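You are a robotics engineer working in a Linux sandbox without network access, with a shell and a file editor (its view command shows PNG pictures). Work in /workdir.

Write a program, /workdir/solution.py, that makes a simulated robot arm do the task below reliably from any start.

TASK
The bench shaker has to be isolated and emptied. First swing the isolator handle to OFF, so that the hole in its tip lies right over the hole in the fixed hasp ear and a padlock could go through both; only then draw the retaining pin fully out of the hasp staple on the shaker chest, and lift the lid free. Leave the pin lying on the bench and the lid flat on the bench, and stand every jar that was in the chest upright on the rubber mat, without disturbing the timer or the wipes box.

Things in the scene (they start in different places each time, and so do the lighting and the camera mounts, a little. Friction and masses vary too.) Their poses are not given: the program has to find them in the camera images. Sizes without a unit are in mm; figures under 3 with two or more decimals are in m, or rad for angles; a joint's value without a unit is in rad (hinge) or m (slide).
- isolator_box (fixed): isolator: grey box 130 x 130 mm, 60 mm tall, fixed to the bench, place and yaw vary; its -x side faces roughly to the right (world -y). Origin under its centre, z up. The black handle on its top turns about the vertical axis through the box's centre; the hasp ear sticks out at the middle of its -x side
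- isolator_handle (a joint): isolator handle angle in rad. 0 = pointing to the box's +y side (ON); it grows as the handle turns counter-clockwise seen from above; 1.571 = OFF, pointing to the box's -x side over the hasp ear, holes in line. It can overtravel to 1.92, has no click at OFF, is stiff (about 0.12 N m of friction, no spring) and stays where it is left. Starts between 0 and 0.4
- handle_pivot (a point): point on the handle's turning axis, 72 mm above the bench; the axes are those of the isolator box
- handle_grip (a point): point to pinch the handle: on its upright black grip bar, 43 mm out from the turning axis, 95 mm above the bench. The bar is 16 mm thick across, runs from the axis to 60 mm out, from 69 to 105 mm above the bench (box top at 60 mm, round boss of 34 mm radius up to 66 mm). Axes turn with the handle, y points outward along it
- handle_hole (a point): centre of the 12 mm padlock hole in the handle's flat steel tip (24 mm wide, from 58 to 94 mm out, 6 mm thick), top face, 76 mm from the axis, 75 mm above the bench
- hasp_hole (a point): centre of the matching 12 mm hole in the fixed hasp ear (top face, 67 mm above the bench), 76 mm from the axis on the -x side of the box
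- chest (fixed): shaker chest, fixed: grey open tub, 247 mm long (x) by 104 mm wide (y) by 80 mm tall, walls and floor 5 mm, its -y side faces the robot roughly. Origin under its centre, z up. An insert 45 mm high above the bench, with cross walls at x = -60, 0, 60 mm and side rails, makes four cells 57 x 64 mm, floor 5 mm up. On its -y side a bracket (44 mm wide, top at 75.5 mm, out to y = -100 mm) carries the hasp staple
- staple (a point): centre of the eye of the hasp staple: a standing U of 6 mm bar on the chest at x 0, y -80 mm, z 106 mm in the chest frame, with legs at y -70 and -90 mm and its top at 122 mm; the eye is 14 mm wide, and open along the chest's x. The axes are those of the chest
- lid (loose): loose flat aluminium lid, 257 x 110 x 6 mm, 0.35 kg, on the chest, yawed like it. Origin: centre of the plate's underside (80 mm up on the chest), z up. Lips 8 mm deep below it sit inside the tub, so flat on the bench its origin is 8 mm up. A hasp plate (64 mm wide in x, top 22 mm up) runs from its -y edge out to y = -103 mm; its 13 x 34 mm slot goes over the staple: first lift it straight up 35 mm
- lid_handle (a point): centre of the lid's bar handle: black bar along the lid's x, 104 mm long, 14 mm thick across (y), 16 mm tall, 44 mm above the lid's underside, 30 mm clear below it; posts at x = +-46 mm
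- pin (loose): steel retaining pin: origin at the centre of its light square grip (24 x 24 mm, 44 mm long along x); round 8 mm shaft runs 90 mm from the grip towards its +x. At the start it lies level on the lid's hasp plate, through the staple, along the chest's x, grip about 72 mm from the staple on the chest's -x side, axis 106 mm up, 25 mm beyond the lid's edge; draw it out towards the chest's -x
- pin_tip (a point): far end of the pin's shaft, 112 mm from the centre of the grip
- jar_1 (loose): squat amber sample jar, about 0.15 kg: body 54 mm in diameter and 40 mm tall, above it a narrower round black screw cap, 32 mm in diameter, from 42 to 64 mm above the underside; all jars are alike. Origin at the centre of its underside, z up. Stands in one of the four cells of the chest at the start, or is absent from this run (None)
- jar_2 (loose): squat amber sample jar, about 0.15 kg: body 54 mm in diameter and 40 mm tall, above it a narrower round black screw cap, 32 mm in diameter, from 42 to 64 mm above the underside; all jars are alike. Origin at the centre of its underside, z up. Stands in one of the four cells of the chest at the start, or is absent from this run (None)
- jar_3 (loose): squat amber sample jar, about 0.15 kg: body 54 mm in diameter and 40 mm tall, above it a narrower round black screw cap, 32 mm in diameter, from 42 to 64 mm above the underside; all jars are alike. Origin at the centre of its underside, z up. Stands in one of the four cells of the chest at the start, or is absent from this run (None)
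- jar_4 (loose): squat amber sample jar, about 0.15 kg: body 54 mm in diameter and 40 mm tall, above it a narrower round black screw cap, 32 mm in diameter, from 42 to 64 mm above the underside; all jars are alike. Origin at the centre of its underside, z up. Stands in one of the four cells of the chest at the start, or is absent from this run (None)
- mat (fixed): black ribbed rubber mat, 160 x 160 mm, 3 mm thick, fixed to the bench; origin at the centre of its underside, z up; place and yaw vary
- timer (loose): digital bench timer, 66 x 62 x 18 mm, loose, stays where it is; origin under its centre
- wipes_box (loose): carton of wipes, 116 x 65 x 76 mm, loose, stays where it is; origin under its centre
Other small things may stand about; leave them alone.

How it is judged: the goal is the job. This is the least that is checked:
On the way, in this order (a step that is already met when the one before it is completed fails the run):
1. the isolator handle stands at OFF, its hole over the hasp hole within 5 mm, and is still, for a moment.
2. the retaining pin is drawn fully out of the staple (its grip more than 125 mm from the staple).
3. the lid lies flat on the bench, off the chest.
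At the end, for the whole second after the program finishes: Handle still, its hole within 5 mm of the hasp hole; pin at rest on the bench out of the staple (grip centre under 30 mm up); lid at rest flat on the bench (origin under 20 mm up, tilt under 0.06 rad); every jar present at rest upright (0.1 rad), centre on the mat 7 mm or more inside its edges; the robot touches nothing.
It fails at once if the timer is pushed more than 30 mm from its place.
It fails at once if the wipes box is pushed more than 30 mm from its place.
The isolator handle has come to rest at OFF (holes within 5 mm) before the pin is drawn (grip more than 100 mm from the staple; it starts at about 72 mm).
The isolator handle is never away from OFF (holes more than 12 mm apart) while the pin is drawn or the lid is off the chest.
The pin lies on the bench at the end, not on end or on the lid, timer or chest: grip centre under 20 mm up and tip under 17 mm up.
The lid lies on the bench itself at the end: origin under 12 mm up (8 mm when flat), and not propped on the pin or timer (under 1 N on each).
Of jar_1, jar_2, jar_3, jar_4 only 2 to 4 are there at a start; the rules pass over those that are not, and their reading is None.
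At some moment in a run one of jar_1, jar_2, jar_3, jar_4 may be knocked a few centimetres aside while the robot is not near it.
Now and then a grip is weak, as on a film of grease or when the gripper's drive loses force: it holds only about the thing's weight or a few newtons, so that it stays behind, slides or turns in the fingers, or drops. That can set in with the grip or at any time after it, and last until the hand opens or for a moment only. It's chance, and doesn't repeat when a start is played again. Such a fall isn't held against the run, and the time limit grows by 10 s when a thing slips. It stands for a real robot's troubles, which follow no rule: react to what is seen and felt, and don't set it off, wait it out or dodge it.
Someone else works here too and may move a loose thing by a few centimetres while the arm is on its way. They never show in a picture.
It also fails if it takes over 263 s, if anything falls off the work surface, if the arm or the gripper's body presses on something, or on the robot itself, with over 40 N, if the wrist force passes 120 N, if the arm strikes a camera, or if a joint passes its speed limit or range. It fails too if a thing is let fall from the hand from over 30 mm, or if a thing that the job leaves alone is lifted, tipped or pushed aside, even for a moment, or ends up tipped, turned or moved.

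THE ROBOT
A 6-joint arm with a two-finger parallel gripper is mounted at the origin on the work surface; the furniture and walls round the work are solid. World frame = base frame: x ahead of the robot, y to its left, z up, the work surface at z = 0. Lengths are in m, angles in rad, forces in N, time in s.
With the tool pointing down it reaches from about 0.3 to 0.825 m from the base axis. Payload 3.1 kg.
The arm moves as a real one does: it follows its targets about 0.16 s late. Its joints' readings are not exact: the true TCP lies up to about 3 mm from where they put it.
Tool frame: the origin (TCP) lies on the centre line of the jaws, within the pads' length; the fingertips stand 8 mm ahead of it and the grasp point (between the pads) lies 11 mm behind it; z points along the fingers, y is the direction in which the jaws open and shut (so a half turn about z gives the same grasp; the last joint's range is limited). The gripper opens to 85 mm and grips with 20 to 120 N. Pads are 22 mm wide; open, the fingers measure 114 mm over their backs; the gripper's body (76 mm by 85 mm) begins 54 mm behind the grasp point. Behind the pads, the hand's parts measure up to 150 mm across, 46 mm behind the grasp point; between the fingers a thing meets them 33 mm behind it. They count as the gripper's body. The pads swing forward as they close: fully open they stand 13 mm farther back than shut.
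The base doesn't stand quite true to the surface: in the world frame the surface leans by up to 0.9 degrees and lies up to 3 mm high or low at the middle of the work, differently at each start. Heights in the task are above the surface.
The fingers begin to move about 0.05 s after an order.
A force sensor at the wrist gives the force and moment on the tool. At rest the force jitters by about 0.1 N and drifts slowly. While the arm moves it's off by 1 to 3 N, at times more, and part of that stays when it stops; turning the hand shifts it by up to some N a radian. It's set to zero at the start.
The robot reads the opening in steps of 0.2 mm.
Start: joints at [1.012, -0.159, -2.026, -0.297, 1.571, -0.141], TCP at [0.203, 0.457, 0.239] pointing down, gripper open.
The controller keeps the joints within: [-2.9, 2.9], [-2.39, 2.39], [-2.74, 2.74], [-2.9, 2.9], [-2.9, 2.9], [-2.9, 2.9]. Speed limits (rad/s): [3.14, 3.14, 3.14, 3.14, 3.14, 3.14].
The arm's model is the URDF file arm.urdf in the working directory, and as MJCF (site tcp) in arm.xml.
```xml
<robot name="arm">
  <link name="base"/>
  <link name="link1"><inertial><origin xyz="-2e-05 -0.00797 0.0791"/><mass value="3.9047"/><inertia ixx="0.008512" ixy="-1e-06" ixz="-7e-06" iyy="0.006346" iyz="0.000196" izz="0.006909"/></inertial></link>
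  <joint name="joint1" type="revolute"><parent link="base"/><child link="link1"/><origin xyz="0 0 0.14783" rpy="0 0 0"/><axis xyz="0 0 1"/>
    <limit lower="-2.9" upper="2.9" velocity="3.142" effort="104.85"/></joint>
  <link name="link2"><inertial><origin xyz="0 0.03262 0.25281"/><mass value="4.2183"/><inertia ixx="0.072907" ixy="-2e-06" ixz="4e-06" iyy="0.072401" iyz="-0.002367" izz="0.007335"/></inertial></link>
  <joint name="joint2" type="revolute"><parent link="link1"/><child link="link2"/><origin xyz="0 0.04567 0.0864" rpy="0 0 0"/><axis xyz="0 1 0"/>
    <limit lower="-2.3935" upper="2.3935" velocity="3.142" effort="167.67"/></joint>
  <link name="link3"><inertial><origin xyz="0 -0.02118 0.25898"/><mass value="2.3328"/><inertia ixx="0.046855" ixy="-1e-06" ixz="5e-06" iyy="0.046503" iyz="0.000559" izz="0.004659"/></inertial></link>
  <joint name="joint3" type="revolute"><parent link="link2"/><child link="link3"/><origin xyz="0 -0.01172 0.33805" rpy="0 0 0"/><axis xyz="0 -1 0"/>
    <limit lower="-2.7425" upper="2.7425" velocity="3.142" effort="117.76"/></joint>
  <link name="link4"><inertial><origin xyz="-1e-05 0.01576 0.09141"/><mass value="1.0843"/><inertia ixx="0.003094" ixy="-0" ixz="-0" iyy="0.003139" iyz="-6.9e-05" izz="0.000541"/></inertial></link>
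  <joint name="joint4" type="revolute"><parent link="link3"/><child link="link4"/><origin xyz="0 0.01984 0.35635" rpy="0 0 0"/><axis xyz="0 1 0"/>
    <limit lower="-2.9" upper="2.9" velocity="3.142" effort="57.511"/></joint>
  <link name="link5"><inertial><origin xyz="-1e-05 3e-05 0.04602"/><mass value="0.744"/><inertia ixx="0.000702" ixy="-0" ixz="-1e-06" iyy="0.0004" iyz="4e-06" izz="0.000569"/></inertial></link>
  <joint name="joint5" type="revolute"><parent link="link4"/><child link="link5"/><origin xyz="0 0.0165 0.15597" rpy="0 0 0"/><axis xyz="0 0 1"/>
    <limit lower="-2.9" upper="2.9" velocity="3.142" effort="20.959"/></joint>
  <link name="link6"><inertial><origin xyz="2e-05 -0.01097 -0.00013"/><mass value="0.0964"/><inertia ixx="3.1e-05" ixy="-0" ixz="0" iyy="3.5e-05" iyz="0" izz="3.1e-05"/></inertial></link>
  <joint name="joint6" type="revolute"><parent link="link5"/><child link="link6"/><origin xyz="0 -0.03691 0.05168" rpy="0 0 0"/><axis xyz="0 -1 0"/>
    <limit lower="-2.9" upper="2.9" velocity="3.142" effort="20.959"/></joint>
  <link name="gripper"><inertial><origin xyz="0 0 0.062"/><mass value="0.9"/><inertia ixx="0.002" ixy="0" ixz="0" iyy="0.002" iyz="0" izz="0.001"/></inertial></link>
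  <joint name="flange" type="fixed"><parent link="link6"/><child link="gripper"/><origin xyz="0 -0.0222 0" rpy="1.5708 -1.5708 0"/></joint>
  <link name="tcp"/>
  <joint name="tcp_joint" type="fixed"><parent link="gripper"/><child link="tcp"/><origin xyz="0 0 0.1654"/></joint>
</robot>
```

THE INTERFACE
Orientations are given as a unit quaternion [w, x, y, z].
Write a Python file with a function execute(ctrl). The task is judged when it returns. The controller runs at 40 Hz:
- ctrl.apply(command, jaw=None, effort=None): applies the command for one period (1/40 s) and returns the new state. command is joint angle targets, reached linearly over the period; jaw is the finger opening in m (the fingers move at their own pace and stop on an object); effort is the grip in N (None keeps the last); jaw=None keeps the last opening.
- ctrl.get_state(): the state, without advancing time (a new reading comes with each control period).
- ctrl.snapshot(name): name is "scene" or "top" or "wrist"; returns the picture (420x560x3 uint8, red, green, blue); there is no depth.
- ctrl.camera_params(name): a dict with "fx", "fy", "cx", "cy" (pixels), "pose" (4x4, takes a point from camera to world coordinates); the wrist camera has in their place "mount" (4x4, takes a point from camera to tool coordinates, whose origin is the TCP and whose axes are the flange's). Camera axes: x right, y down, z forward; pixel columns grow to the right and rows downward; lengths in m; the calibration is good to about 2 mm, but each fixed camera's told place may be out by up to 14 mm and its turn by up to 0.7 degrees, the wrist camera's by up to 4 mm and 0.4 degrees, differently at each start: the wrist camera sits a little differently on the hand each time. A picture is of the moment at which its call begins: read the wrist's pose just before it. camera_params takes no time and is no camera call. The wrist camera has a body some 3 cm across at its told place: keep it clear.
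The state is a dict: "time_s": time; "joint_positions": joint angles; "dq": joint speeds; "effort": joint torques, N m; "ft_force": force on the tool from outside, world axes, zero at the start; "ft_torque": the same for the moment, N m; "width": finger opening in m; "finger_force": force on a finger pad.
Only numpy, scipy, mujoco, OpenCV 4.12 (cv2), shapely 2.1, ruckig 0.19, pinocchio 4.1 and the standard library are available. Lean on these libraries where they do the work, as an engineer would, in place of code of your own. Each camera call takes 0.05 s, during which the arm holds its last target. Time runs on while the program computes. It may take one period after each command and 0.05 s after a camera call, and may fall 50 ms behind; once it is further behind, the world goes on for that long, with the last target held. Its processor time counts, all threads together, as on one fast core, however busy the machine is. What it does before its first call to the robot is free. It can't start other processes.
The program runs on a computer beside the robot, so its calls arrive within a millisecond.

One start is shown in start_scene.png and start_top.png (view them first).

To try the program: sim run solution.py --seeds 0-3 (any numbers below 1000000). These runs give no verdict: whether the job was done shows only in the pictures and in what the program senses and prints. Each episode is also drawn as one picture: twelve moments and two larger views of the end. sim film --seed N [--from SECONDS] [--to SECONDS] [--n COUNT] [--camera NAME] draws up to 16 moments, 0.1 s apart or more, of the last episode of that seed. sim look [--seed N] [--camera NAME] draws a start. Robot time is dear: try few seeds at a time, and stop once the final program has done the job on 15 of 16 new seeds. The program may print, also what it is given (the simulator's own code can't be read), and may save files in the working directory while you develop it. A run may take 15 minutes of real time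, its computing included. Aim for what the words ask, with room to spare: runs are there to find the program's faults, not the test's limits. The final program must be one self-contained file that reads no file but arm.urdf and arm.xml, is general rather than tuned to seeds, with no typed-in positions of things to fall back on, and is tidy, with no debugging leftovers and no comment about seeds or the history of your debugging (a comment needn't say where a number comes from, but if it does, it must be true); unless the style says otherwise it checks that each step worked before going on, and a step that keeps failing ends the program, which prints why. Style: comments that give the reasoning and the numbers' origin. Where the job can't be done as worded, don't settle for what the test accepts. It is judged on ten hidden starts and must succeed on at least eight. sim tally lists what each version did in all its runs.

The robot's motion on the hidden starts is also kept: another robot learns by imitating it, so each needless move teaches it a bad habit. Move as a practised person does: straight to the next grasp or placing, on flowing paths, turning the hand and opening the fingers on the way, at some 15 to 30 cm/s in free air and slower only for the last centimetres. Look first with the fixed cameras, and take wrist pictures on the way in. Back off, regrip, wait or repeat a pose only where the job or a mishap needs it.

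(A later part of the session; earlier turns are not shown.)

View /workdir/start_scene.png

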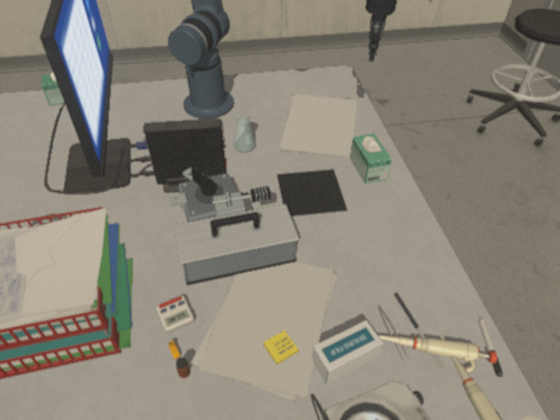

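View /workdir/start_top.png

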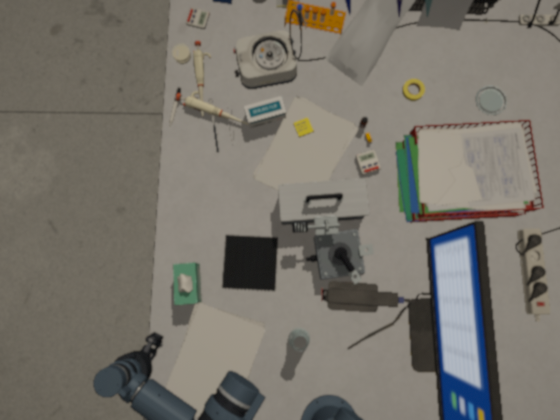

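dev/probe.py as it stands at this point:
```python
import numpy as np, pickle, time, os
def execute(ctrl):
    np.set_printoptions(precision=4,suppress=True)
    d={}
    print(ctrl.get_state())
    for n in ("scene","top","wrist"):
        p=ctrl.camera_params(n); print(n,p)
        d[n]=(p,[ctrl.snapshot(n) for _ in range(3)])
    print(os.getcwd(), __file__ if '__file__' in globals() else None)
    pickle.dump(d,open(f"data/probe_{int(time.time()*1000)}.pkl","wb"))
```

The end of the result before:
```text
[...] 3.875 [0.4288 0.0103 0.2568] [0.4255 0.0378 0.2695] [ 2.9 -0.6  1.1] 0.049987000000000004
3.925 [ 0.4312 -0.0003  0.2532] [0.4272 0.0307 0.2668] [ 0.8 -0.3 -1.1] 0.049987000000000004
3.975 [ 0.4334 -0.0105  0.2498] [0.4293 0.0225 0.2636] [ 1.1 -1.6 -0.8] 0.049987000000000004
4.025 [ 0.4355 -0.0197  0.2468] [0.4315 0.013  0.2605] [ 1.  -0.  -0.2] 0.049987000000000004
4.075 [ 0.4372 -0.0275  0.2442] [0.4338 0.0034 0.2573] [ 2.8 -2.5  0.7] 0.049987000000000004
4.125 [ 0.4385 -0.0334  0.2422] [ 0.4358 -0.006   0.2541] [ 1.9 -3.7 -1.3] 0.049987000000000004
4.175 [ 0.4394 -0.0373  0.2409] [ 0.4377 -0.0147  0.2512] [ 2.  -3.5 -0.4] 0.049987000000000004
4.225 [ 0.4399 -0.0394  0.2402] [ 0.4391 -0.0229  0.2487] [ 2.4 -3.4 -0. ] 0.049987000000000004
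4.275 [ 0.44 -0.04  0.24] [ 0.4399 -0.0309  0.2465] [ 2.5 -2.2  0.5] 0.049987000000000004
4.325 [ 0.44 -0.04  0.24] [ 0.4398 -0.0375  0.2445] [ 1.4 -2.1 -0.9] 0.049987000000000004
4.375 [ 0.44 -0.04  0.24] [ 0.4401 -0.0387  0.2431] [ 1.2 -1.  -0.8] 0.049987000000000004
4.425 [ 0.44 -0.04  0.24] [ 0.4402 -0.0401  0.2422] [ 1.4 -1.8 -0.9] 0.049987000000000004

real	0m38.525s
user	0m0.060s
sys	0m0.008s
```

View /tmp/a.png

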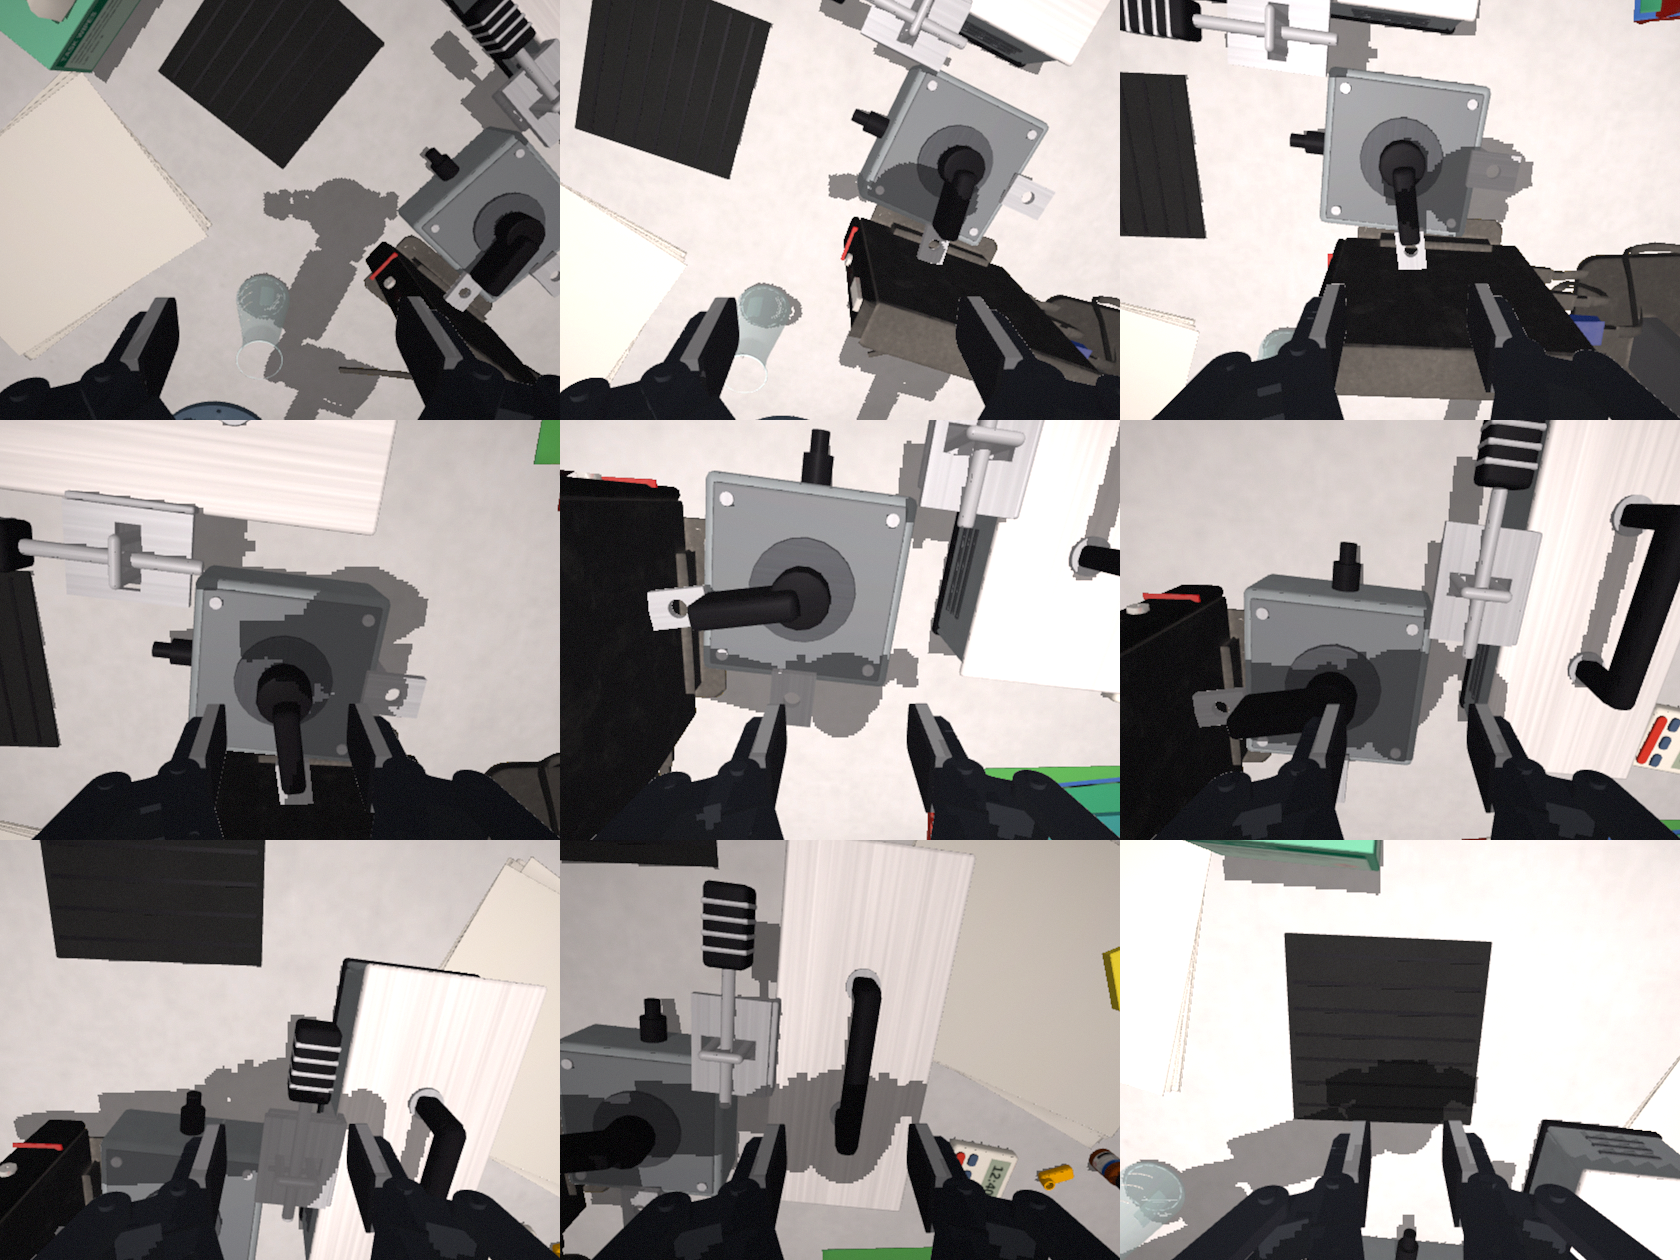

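```bash
cd /workdir; python - <<'E'
import pickle,glob,cv2,numpy as np
d=pickle.load(open(sorted(glob.glob('data/survey*'))[-1],'rb'))
def z(i,x,y,w=240,h=240,f=3.5):
    a=d['shots'][i][1][y:y+h,x:x+w,::-1]; a=(255*(a/255.)**.7).astype('u1')
    return cv2.resize(a,None,fx=f,fy=f,interpolation=cv2.INTER_CUBIC)
cv2.imwrite('/tmp/a.png',np.vstack([np.hstack([z(3,180,50),z(5,70,80)]),np.hstack([z(8,110,30),z(6,290,0)])]))
E
```

View /tmp/a.png

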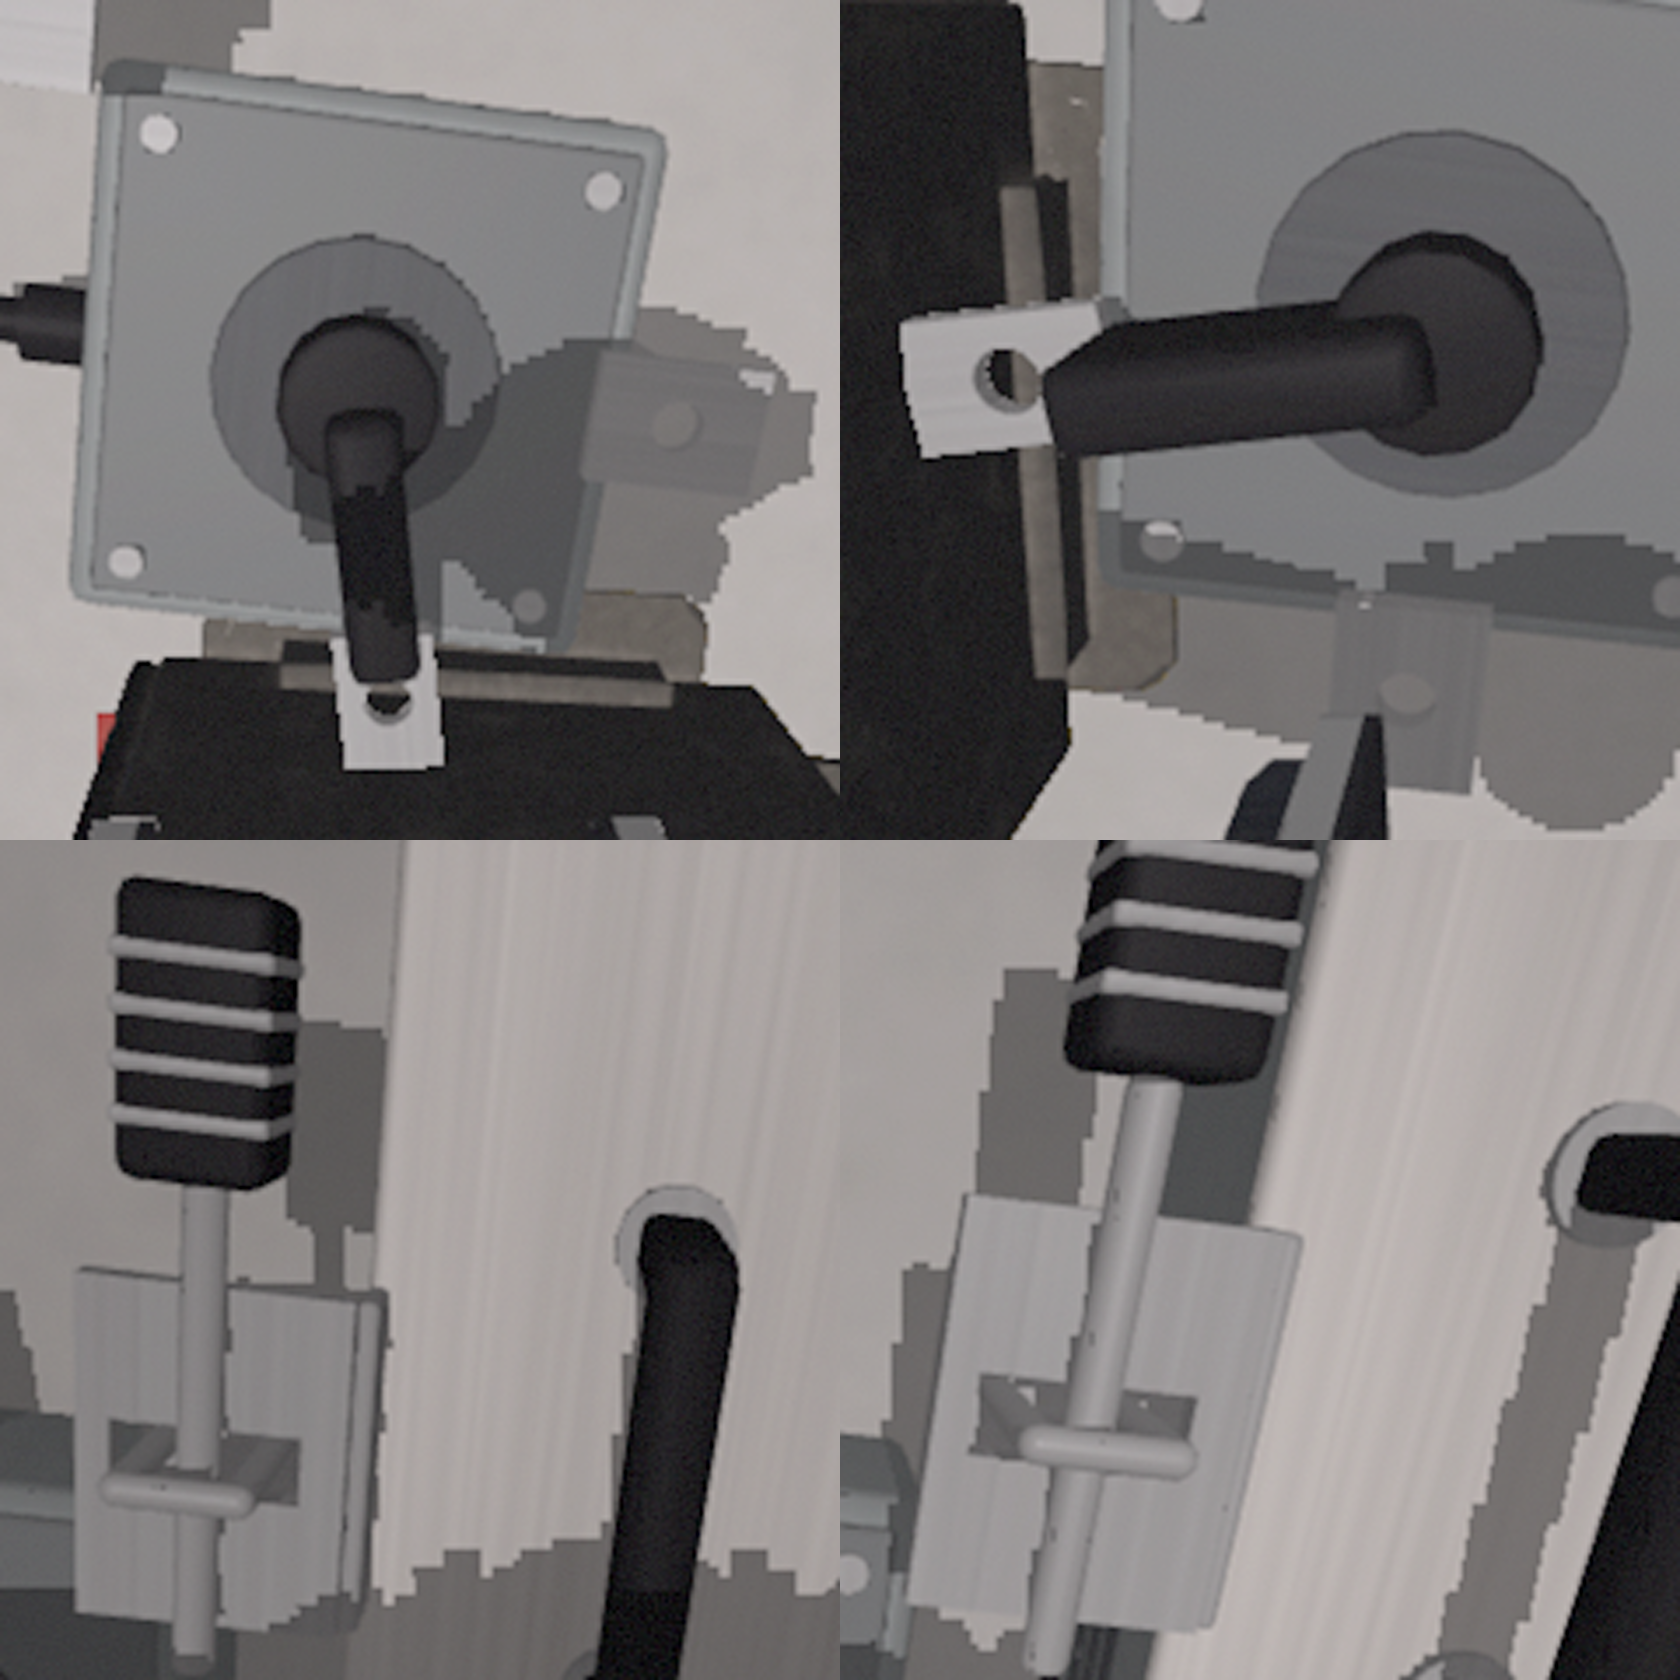

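```bash
cd /workdir; cat > dev/probe.py <<'E'
import numpy as np, pickle, time
def execute(ctrl):
    d={'state':ctrl.get_state()}
    for n in ("wrist","top","scene"): d[n]=(ctrl.camera_params(n),[ctrl.snapshot(n)])
    print(d['wrist'][0]['mount'][:3,3].round(4),d['wrist'][0]['fx'],d['state']['width'])
    pickle.dump(d,open(f"data/start_{time.time_ns()}.pkl","wb"))
E
sim run dev/probe.py --seeds 1-9 | grep '\['; python - <<'E'
import pickle,glob,cv2,numpy as np
o=[]
for f in sorted(glob.glob('data/start*'))[:8]:
    a=pickle.load(open(f,'rb'))['wrist'][1][0][270:400,100:480,::-1];a=(255*(a/255.)**.6).astype('u1')
    o.append(cv2.resize(a,None,fx=2.4,fy=2.4,interpolation=cv2.INTER_CUBIC))
cv2.imwrite('/tmp/a.png',np.vstack([np.hstack(o[i:i+2]) for i in (0,2,4,6)]))
E
```

View /tmp/a.png

```text
    [ 0.0833 -0.0019 -0.1353] 383.5284778152519 0.085306
    [ 0.0833 -0.0019 -0.1353] 383.5284778152519 0.085306
    [ 0.0833 -0.0019 -0.1353] 383.5284778152519 0.085306
    [ 0.0833 -0.0019 -0.1353] 383.5284778152519 0.085306
    [ 0.0833 -0.0019 -0.1353] 383.5284778152519 0.085306
    [ 0.0833 -0.0019 -0.1353] 383.5284778152519 0.085306
    [ 0.0833 -0.0019 -0.1353] 383.5284778152519 0.085306
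    [ 0.0833 -0.0019 -0.1353] 383.5284778152519 0.085306
    [ 0.0833 -0.0019 -0.1353] 383.5284778152519 0.085306
```

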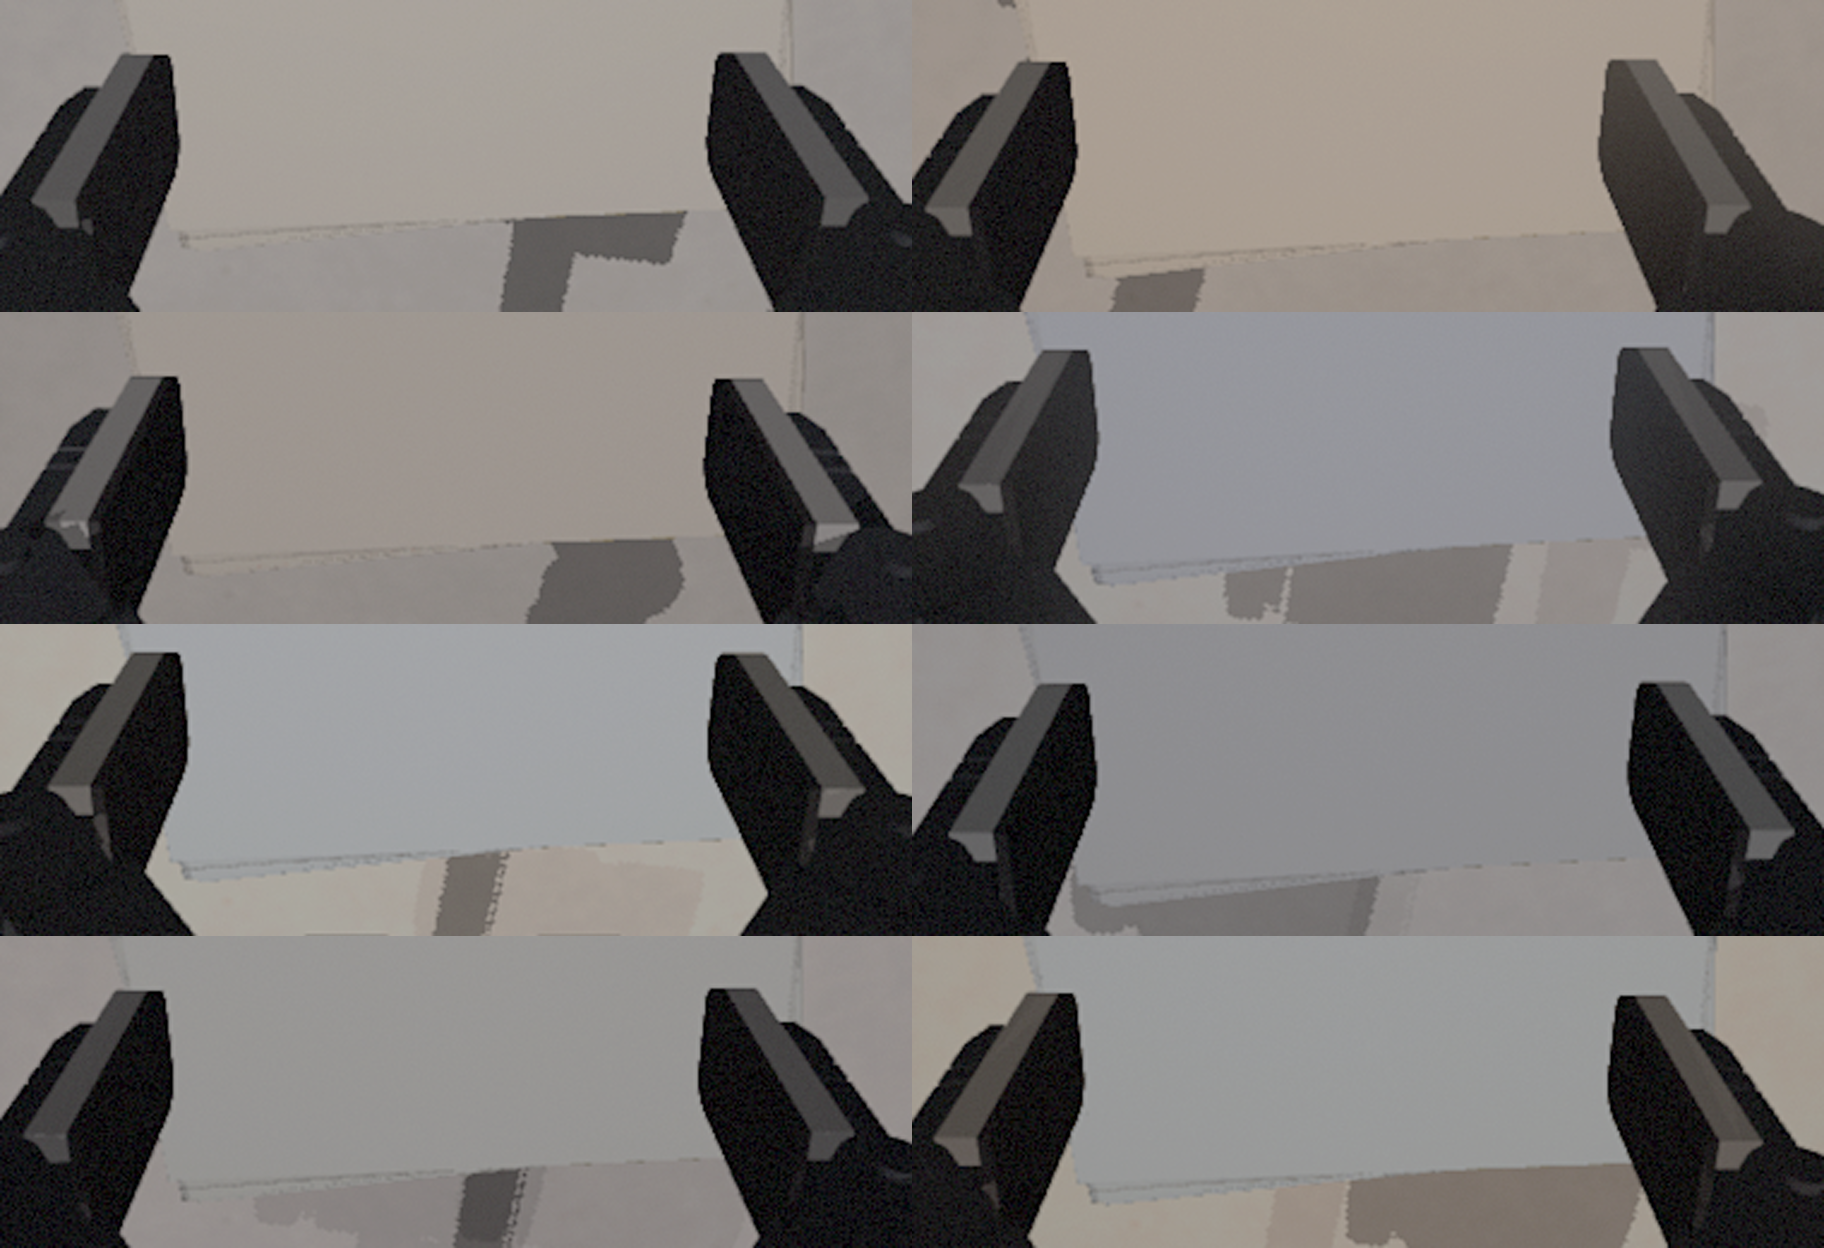

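```bash
cd /workdir; cat > dev/p1_vision.py <<'E'
import itertools

import cv2
import mujoco
import numpy as np
import ruckig
import shapely
from scipy.spatial.transform import Rotation

MM = 1e-3
DEG = np.pi / 180
cv2.setNumThreads(1)


class Failure(Exception):
    """A step of the job keeps failing; the message says why."""


# ---------------------------------------------------------------- geometry

def pose(xyz=(0, 0, 0), yaw=0.0):
    c, s = np.cos(yaw), np.sin(yaw)
    T = np.eye(4)
    T[:2, :2] = [[c, -s], [s, c]]
    T[:3, 3] = xyz
    return T


def carry(T, points):
    return np.asarray(points, float) @ T[:3, :3].T + T[:3, 3]


def yaw_of(T):
    return np.arctan2(T[1, 0], T[0, 0])


def tilt_of(T):
    return np.arccos(np.clip(T[2, 2], -1, 1))


def wrap(angle, period=2 * np.pi):
    return (angle + period / 2) % period - period / 2


def nudged(T, step):
    """T shifted by step[:3] and turned about its own origin by the rotation vector step[3:]."""
    out = T.copy()
    out[:3, :3] = cv2.Rodrigues(np.asarray(step[3:], float))[0] @ T[:3, :3]
    out[:3, 3] += step[:3]
    return out


# ---------------------------------------------------------------- shapes (mm)

def block(x, y, z, radius=0.0):
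    """Vertices of a box with the given ranges, its edges rounded to `radius`."""
    spans = np.array([x, y, z], float)
    signs = np.array(list(itertools.product((-1, 1), repeat=3)))
    corners = spans.mean(1) + signs * (np.ptp(spans, axis=1) / 2 - radius)
    if not radius:
        return corners
    octant = np.array(list(itertools.product((0, 1), repeat=3))[1:], float)
    octant /= np.linalg.norm(octant, axis=1, keepdims=True)
    return (corners[:, None] + radius * signs[:, None] * octant).reshape(-1, 3)


def disc(radius, *heights, x=0.0, y=0.0):
    """Vertices of a disc (one height) or of an upright cylinder (two)."""
    a = np.linspace(0, 2 * np.pi, 24, endpoint=False)
    return np.vstack([np.c_[x + radius * np.cos(a), y + radius * np.sin(a), np.full(24, z)] for z in heights])


DARK, LIGHT, EITHER, COVER = 1, -1, 0, None


class Part:
    """A convex piece of a thing, whose outline is looked for in pictures.

    shade tells how it stands out from what lies behind it (a COVER only hides).  It hides the
    outlines of parts on its own or a lower layer.  contrast is the relative step in brightness
    that counts as a clear edge.
    """

    def __init__(self, vertices, shade, layer, contrast=0.15):
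        self.vertices = np.asarray(vertices, float) * MM
        self.shade, self.layer, self.contrast = shade, layer, contrast


# Sizes are the task's; roundings, screws, hub, ear and stripes were read off wrist pictures.
HUB = disc(19, 66, 81)
BAR = block((-8, 8), (0, 60), (69, 105), 4)
TIP = block((-12, 12), (58, 94), (69, 75))
BOX = [Part(block((-65, 65), (-65, 65), (0, 59), 5), DARK, 0),
       Part(disc(34, 60, 66), DARK, 1, 0.1),
       *[Part(disc(4, 61.5, x=x, y=y), LIGHT, 1) for x in (-52, 52) for y in (-52, 52)],
       Part(block((-98, -60), (-15, 15), (63, 67)), COVER, 1),
       Part(HUB, DARK, 2, 0.4)]
HANDLE = [Part(TIP, EITHER, 3), Part(HUB, DARK, 4, 0.4), Part(BAR, DARK, 4, 0.4)]
PIN = [Part(disc(4, 22, 112)[:, [2, 0, 1]], EITHER, 3),
       Part(block((-22, 22), (-12, 12), (-12, 12), 3), DARK, 4, 0.4),
       *[Part(block((x - 1.2, x + 1.2), (-12.6, 12.6), (12, 12.6)), LIGHT, 5, 0.4) for x in (-12, -4, 4, 12)]]
LID = [Part(block((-128.5, 128.5), (-55, 55), (0, 6)), EITHER, 0, 0.1),
       Part(block((-32, 32), (-103, -55), (18, 22)), EITHER, 1, 0.1),
       Part(block((-52, 52), (-7, 7), (36, 52), 4), DARK, 2, 0.4),
       *[Part(block((x - 6, x + 6), (-6, 6), (7, 44), 2), DARK, 2, 0.4) for x in (-46, 46)]]
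MAT = [Part(block((-80, 80), (-80, 80), (0, 3)), DARK, 0, 0.4)]
JAR = [Part(disc(27, 2, 39), EITHER, 0), Part(disc(16, 43, 64), DARK, 1, 0.3)]


def pad_shape(side, width):
    """A finger pad in the tool frame; the pads swing back 13 mm as they open."""
    tip = pad_tip(width) / MM
    y = width / MM / 2
    profile = block((-11, 11), (-4, 4), (tip - 37.5, tip), 4)
    return np.vstack([profile * [1, 0, 1] + [0, side * face, 0] for face in (y, y + 7)])


def pad_tip(width):
    """How far the fingertips stand ahead of the TCP (they travel on an arc)."""
    return 0.008 - 0.013 * (width / 0.085) ** 2.5


def finger_covers(width):
    """Generous hulls of both fingers and their linkages, in the tool frame."""
    tip, y = pad_tip(width) / MM, width / MM / 2
    for side in (-1, 1):
        yield np.vstack([block((-12, 12), (y - 1, y + 9), (tip - 10, tip + 1)),
                         block((-15, 15), (y - 2, y + 20), (tip - 45, tip - 36))]) * [MM, side * MM, MM]
        yield np.vstack([block((-20, 20), (y - 5, y + 24), (tip - 50, tip - 36)),
                         block((-20, 20), (8, 75), (-85, -65))]) * [MM, side * MM, MM]


# ---------------------------------------------------------------- pictures

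class View:
    """One picture with its camera pose, and what is known to block the sight in it."""

    def __init__(self, image, params, camera, covers=()):
        self.image = image
        self.colour = cv2.GaussianBlur(image.astype(np.float32), (0, 0), 0.7)
        self.grey = cv2.cvtColor(self.colour, cv2.COLOR_RGB2GRAY)
        self.focal = np.array([params["fx"], params["fy"]])
        self.centre = np.array([params["cx"], params["cy"]])
        self.camera = camera
        self.clear = np.zeros(image.shape[:2], np.uint8)
        self.clear[3:-3, 3:-3] = 1
        for points in covers:
            cv2.fillConvexPoly(self.clear, cv2.convexHull(self.project(points).round().astype(np.int32)), 0)

    def local(self, points):
        return (points - self.camera[:3, 3]) @ self.camera[:3, :3]

    def project(self, points):
        p = self.local(points)
        return p[..., :2] / np.maximum(p[..., 2:], 0.01) * self.focal + self.centre

    def on_plane(self, pixel, z):
        ray = self.camera[:3, :3] @ np.r_[(np.asarray(pixel) - self.centre) / self.focal, 1]
        return self.camera[:3, 3] + ray * (z - self.camera[2, 3]) / ray[2]

    def sees(self, points):
        return sample(self.clear, self.project(points)[None], cv2.INTER_NEAREST)[0] > 0

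    def outline(self, parts, T, others=(), spacing=4.0):
        """Visible points on the parts' outlines: place on the thing, outward normal, shade, contrast."""
        hulls = []
        placed = [(part, T, True) for part in parts] + [(part, P, False) for group, P in others for part in group]
        for part, P, own in placed:
            pixels = self.project(carry(P, part.vertices))
            order = cv2.convexHull(pixels.astype(np.float32), returnPoints=False)[:, 0]
            side = np.roll(pixels[order], -1, 0) - pixels[order]
            length = np.linalg.norm(side, axis=1) + 1e-9
            hulls.append((part, own, order, pixels[order], side[:, ::-1] * [1, -1] / length[:, None], length))
        rows = []
        for part, own, order, _, normal, length in hulls:
            if own and part.shade is not COVER:
                run = np.r_[0, np.cumsum(length)]
                count = int(np.clip(run[-1] / spacing, 8, 90))
                at = (np.arange(count) + 0.5) * run[-1] / count
                i = np.searchsorted(run, at) - 1
                share = ((at - run[i]) / length[i])[:, None]
                points = part.vertices[order[i]] * (1 - share) + part.vertices[order[(i + 1) % len(order)]] * share
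                rows.append(np.c_[points, normal[i], np.tile([part.shade, part.contrast, part.layer, len(rows)], (count, 1))])
        rows = np.vstack(rows)
        world = carry(T, rows[:, :3])
        pixels, keep, index = self.project(world), self.sees(world), 0
        for part, own, _, corners, normal, _ in hulls:
            hidden = (rows[:, 7] <= part.layer) & ((pixels @ normal.T - (corners * normal).sum(1)).max(1) < 1.0)
            if own and part.shade is not COVER:
                hidden &= rows[:, 8] != index
                index += 1
            keep &= ~hidden
        rows = rows[keep]
        return rows[:, :3], rows[:, 3:5], rows[:, 5], rows[:, 6]

    def edges(self, pixels, normal, shade, contrast, reach):
        """Brightness steps along each normal, -reach..reach px: as they are, and scored from 0 to 1."""
        line = pixels[:, None] + np.arange(-reach - 1, reach + 2)[:, None] * normal[:, None]
        along = normal[:, None, ::-1] * [1, -1]
        profile = (sample(self.colour, line + along) + sample(self.colour, line - along)) / 2
        rise = profile[:, 2:] - profile[:, :-2]
        step = np.where(shade[:, None] == EITHER, np.abs(rise).mean(2), np.maximum(shade[:, None] * rise.mean(2), 0))
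        relative = step / ((profile[:, 2:] + profile[:, :-2]).mean(2) / 2 + 12)
        return step, relative ** 2 / (relative ** 2 + (contrast[:, None] / 2) ** 2)

    def jacobian(self, points, origin):
        """Pixel motion of world points for the six components of a `nudged` step about origin."""
        p = self.local(points)
        d = np.zeros((len(p), 2, 3))
        d[:, 0, 0] = d[:, 1, 1] = 1
        d[:, :, 2] = -p[:, :2] / p[:, 2:]
        d = (d * self.focal[:, None] / p[:, 2, None, None]) @ self.camera[:3, :3].T
        return np.concatenate([d, np.cross((points - origin)[:, None], d)], 2)

    def search(self, parts, T, span, turn, others=()):
        """The best match on a grid of level shifts (+-span) and turns about the vertical (+-turn)."""
        pixel = self.local(T[:3, 3])[2] / self.focal[0]
        cell = max(1.5 * pixel, span / 9)
        ticks = np.arange(-int(span / cell), int(span / cell) + 1) * cell
        shifts = np.array(list(itertools.product(ticks, ticks)))
        size = max(np.linalg.norm(part.vertices[:, :2], axis=1).max() for part in parts)
        blurred = cv2.GaussianBlur(np.log(self.grey + 12), (0, 0), max(0.6 * cell / pixel, 0.8))
        gain = 3.0 * max(0.6 * cell / pixel, 1.0)
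        slope = np.dstack([cv2.Sobel(blurred, -1, *order, scale=gain / 8) * self.clear for order in ((1, 0), (0, 1))])
        best = (-np.inf, T)
        for angle in np.linspace(-turn, turn, 2 * int(np.ceil(turn * size / cell / 2.5)) + 1):
            turned = nudged(T, (0, 0, 0, 0, 0, angle))
            points, normal, shade, contrast = self.outline(parts, turned, others, spacing=9.0)
            if len(points) < 6:
                continue
            world = carry(turned, points)
            moved = np.tensordot(shifts, self.jacobian(world, T[:3, 3])[:, :, :2], (1, 2))
            g = sample(slope, self.project(world) + moved)
            rise = (g[..., 0] * normal[:, 0] + g[..., 1] * normal[:, 1]) / contrast
            rise = np.where(shade == EITHER, np.abs(rise), np.maximum(rise * shade, 0))
            score = (rise / (rise + 1)) @ contrast / contrast.sum()
            if score.max() > best[0]:
                best = (score.max(), nudged(turned, (*shifts[score.argmax()], 0, 0, 0, 0)))
        return best[1]

    def fit(self, parts, T, sigma, others=(), reaches=(7, 4, 2), prior=None):
        """Pull the parts' outlines onto the picture's edges, from T, by robust least squares.

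        sigma is the doubt in the prior pose (x, y, z and three turns).  Returns the pose and the
        share of its visible outline that lies on a clear edge (0 if too little of it shows).
        """
        prior = T if prior is None else prior
        stiffness = np.diag(1 / np.maximum(sigma, 1e-6) ** 2)
        for reach in reaches:
            points, normal, shade, contrast = self.outline(parts, T, others)
            if len(points) < 10:
                return T, 0.0
            pixels = self.project(carry(T, points))
            step, score = self.edges(pixels, normal, shade, contrast, reach + 1)
            before, peak, after = step[:, :-2], step[:, 1:-1], step[:, 2:]
            offsets = np.arange(-reach, reach + 1)
            score = score[:, 1:-1] * ((peak >= before) & (peak >= after))
            pick = np.arange(len(points)), (score * np.exp(-0.5 * (offsets / reach) ** 2)).argmax(1)
            between = 0.5 * (after - before)[pick] / np.maximum((2 * peak - before - after)[pick], 1e-3)
            target = (pixels * normal).sum(1) + offsets[pick[1]] + np.clip(between, -0.5, 0.5)
            score = score[pick]
            for scale in (reach / 2, reach / 3, reach / 3):
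                world = carry(T, points)
                miss = target - (self.project(world) * normal).sum(1)
                J = (self.jacobian(world, T[:3, 3]) * normal[:, :, None]).sum(1)
                weight = score / (1 + (miss / scale) ** 2) ** 2
                away = np.r_[T[:3, 3] - prior[:3, 3], cv2.Rodrigues(T[:3, :3] @ prior[:3, :3].T)[0][:, 0]]
                T = nudged(T, np.linalg.solve(J.T * weight @ J + stiffness, J.T @ (weight * miss) - stiffness @ away))
        return T, float(np.average(score * (np.abs(miss) < 1.2), weights=contrast))


def sample(image, pixels, mode=cv2.INTER_LINEAR):
    return cv2.remap(image, pixels.astype(np.float32), None, mode, borderMode=cv2.BORDER_REPLICATE)


def doubt(xy, z, tilt, yaw):
    """Standard deviations for a fit, from mm and degrees."""
    return np.array([xy * MM, xy * MM, z * MM, tilt * DEG, tilt * DEG, yaw * DEG])


def calibrate_mount(image, params, width):
    """The wrist camera's true place on the hand, from where the two pads appear in its picture."""
    view = View(image, params, params["mount"])
    tip = pad_tip(width) / MM
    parts = [Part(pad_shape(side, width), DARK, 0, 0.4) for side in (-1, 1)]
    parts += [Part(block((-11, 11), sorted((side * (width / MM / 2 + 4), side * 70)), (tip - 45, tip - 5)), COVER, 1) for side in (-1, 1)]
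    parts += [Part(block((-11, 11), (-70, 70), (tip - 50, tip - 30)), COVER, 1)]
    T = view.search(parts, np.eye(4), 0.008, 0)
    T, quality = view.fit(parts, T, doubt(4, 3, 0, 0.3), reaches=(5, 3, 2), prior=np.eye(4))
    return np.linalg.inv(T) @ params["mount"], quality
E
cat > dev/viz.py <<'E'
import pickle,glob,cv2,numpy as np,time
np.set_printoptions(precision=2,suppress=True,linewidth=200)
def draw(v,items,f=3,crop=None):
    a=(255*(v.image[...,::-1]/255.)**.7).astype('u1');a[v.clear==0]//=2
    a=cv2.resize(a,None,fx=f,fy=f,interpolation=cv2.INTER_CUBIC);allp=[]
    for k,(parts,T,*o) in enumerate(items):
        p,n,s,c=v.outline(parts,T,*o,spacing=3)
        if not len(p): continue
        px=(v.project(p@T[:3,:3].T+T[:3,3])+.5)*f-.5;allp.append(px)
        for u in px: cv2.circle(a,tuple((u*16).round().astype(int)),20,[(0,0,255),(0,255,0),(255,80,0),(0,200,255)][k%4],-1,cv2.LINE_AA,4)
    if crop:
        p=np.vstack(allp) if allp else np.array([[280*f,210*f]]);c=(p.min(0)+p.max(0))/2;a=cv2.getRectSubPix(a,crop,tuple(map(float,c.round())))
    return a
def grid(l,n,name='/tmp/a.png'):
    l=list(l);l+=[l[0]*0]*(-len(l)%n);cv2.imwrite(name,np.vstack([np.hstack(l[i:i+n]) for i in range(0,len(l),n)]))
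def S(T): return f"{T[:3,3]*1000} yaw {np.degrees(np.arctan2(T[1,0],T[0,0])):.2f} tilt {np.degrees(T[:2,2])}"
E
cat > dev/t1.py <<'E'
from p1_vision import *
from viz import *
o=[]
for f in sorted(glob.glob('data/start*'))+glob.glob('data/survey*'):
    p,im=pickle.load(open(f,'rb'))['wrist'];t=time.time();M,q=calibrate_mount(im[0],p,.085);print(S(M@np.linalg.inv(p['mount'])),q,time.time()-t)
    o.append(draw(View(im[0],p,M),[([Part(pad_shape(s,.085),1,0) for s in(-1,1)],np.eye(4))],5,(1500,400)))
grid(o[:3],1,'/tmp/b.png')
d=pickle.load(open(f,'rb'));o=[];o2=[]
for i,(T,im,s) in enumerate(d['shots']):
    v=View(im,p,T@M,[carry(T,c) for c in finger_covers(s['width'])])
    if i in (2,3,4,5,6):
        t=time.time();B=pose((.46,-.04,0),90*DEG);B=v.search(BOX,B,.035,15*DEG);t1=time.time()
        B,q=v.fit(BOX,B,doubt(10,5,.5,5),[(HANDLE,B@pose(yaw=.2))]);t2=time.time()
        H=v.search(HANDLE,B@pose(yaw=.2),0,.3);H,q2=v.fit(HANDLE,H,doubt(.3,.3,0,10))
        print(i,S(B),q,'H',np.degrees(yaw_of(H)-yaw_of(B)),q2,t1-t,t2-t1,time.time()-t2);o.append(draw(v,[(BOX,B,[(HANDLE,H)]),(HANDLE,H)],3,(800,760)))
    if i in (6,7,8):
        L=v.search(LID,pose((.625,.03,.08),-97*DEG),.025,5*DEG);L,q=v.fit(LID,L,doubt(10,5,.5,5))
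        P=v.search(PIN,L@pose((-.072,-.08,.026)),.01,5*DEG);P,q2=v.fit(PIN,P,doubt(10,3,1,5))
        print(i,'lid',S(L),q,'pin',S(np.linalg.inv(L)@P),q2);o2.append(draw(v,[(LID,L,[(PIN,P)]),(PIN,P)],3,(800,1200)))
    if i in (1,2,9):
        L=v.search(MAT,pose((.45,.24,0),0),.035,10*DEG);L,q=v.fit(MAT,L,doubt(10,5,.5,5));print(i,'mat',S(L),q)
grid(o[1:],2);grid(o2[1:],2,'/tmp/c.png')
E
PYTHONPATH=dev python dev/t1.py
```

View /tmp/a.png

View /tmp/b.png

View /tmp/c.png

```text
Traceback (most recent call last):
  File "/workdir/dev/t1.py", line 1, in <module>
    from p1_vision import *
  File "/workdir/dev/p1_vision.py", line 3, in <module>
    import cv2
ModuleNotFoundError: No module named 'cv2'
```

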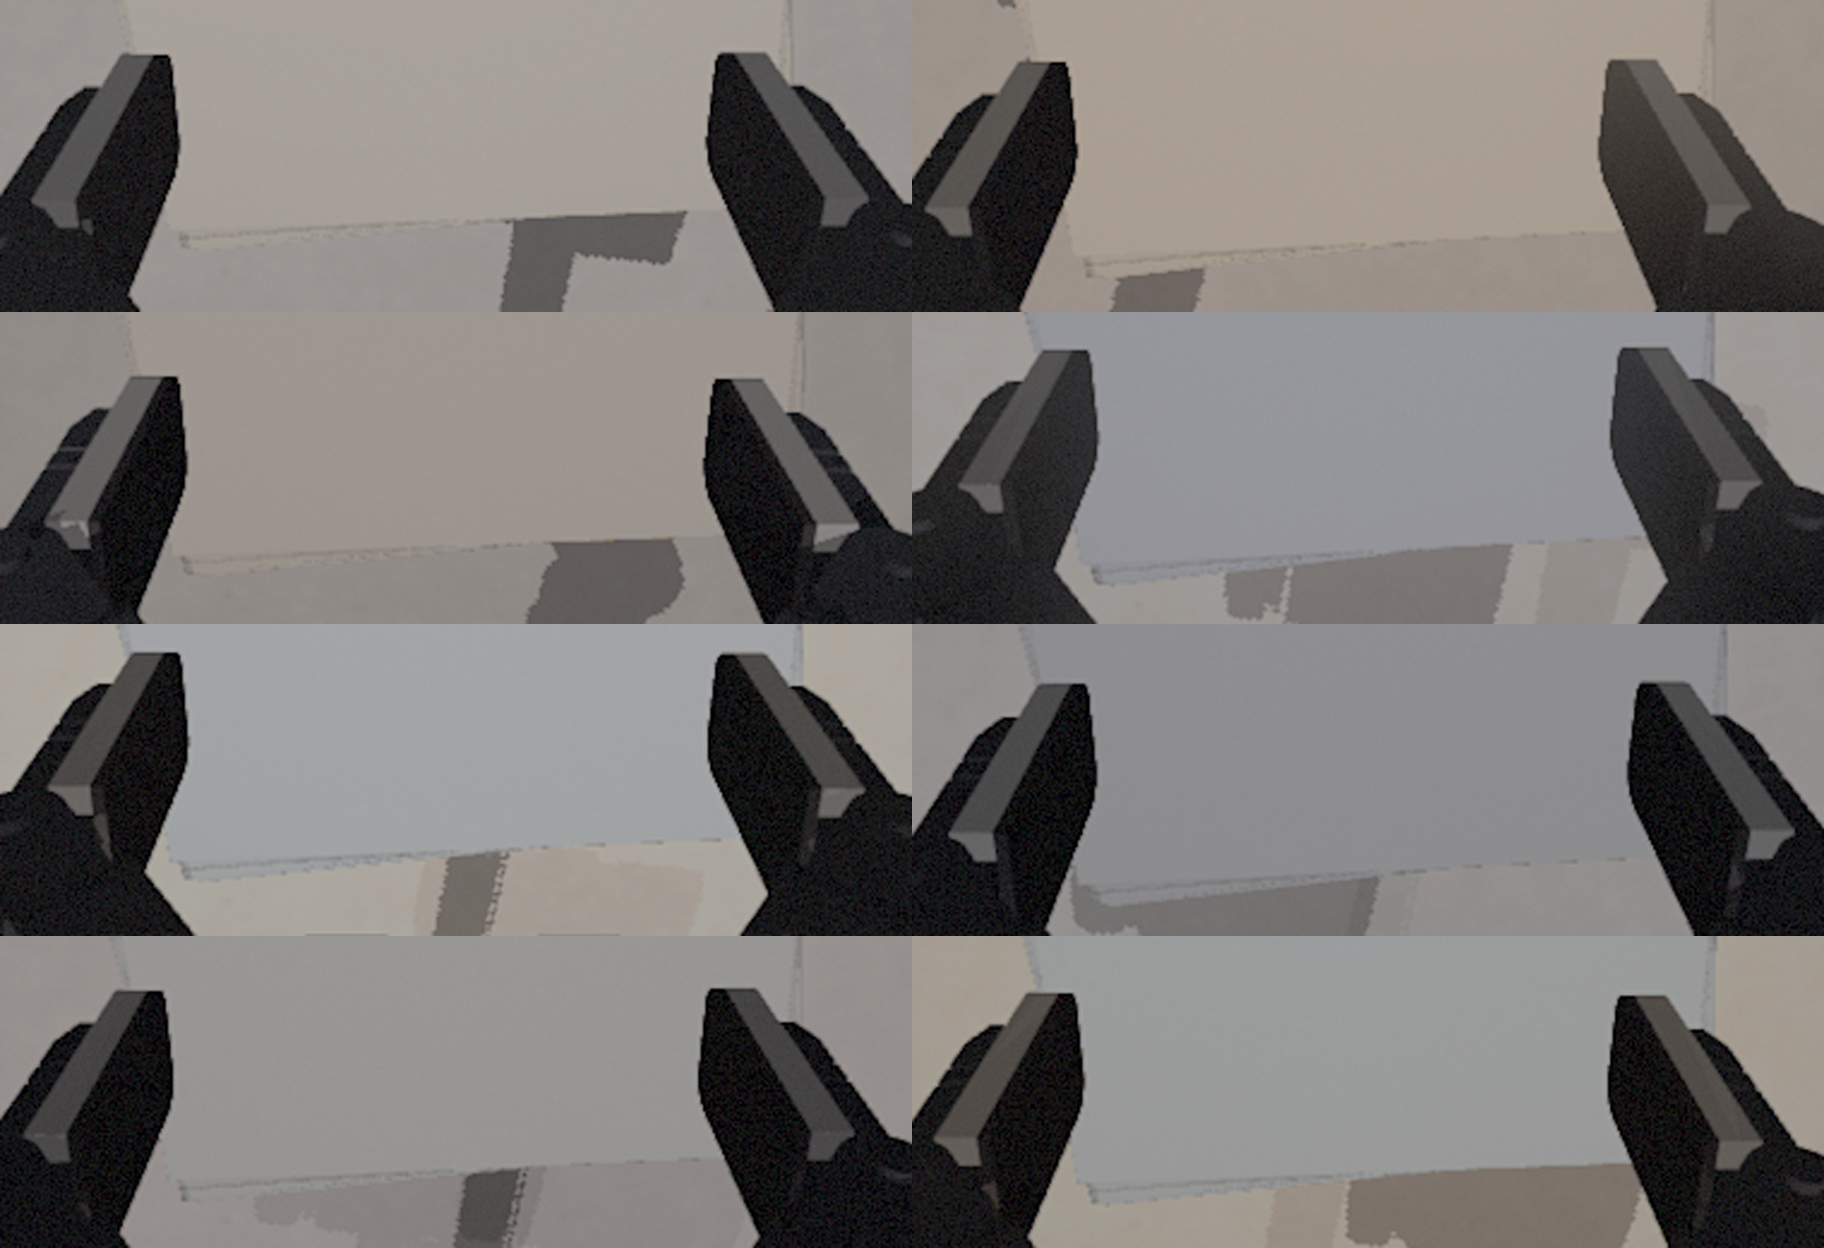

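```text
The path /tmp/b.png does not exist. Please provide a valid path.
```

```text
The path /tmp/c.png does not exist. Please provide a valid path.
```

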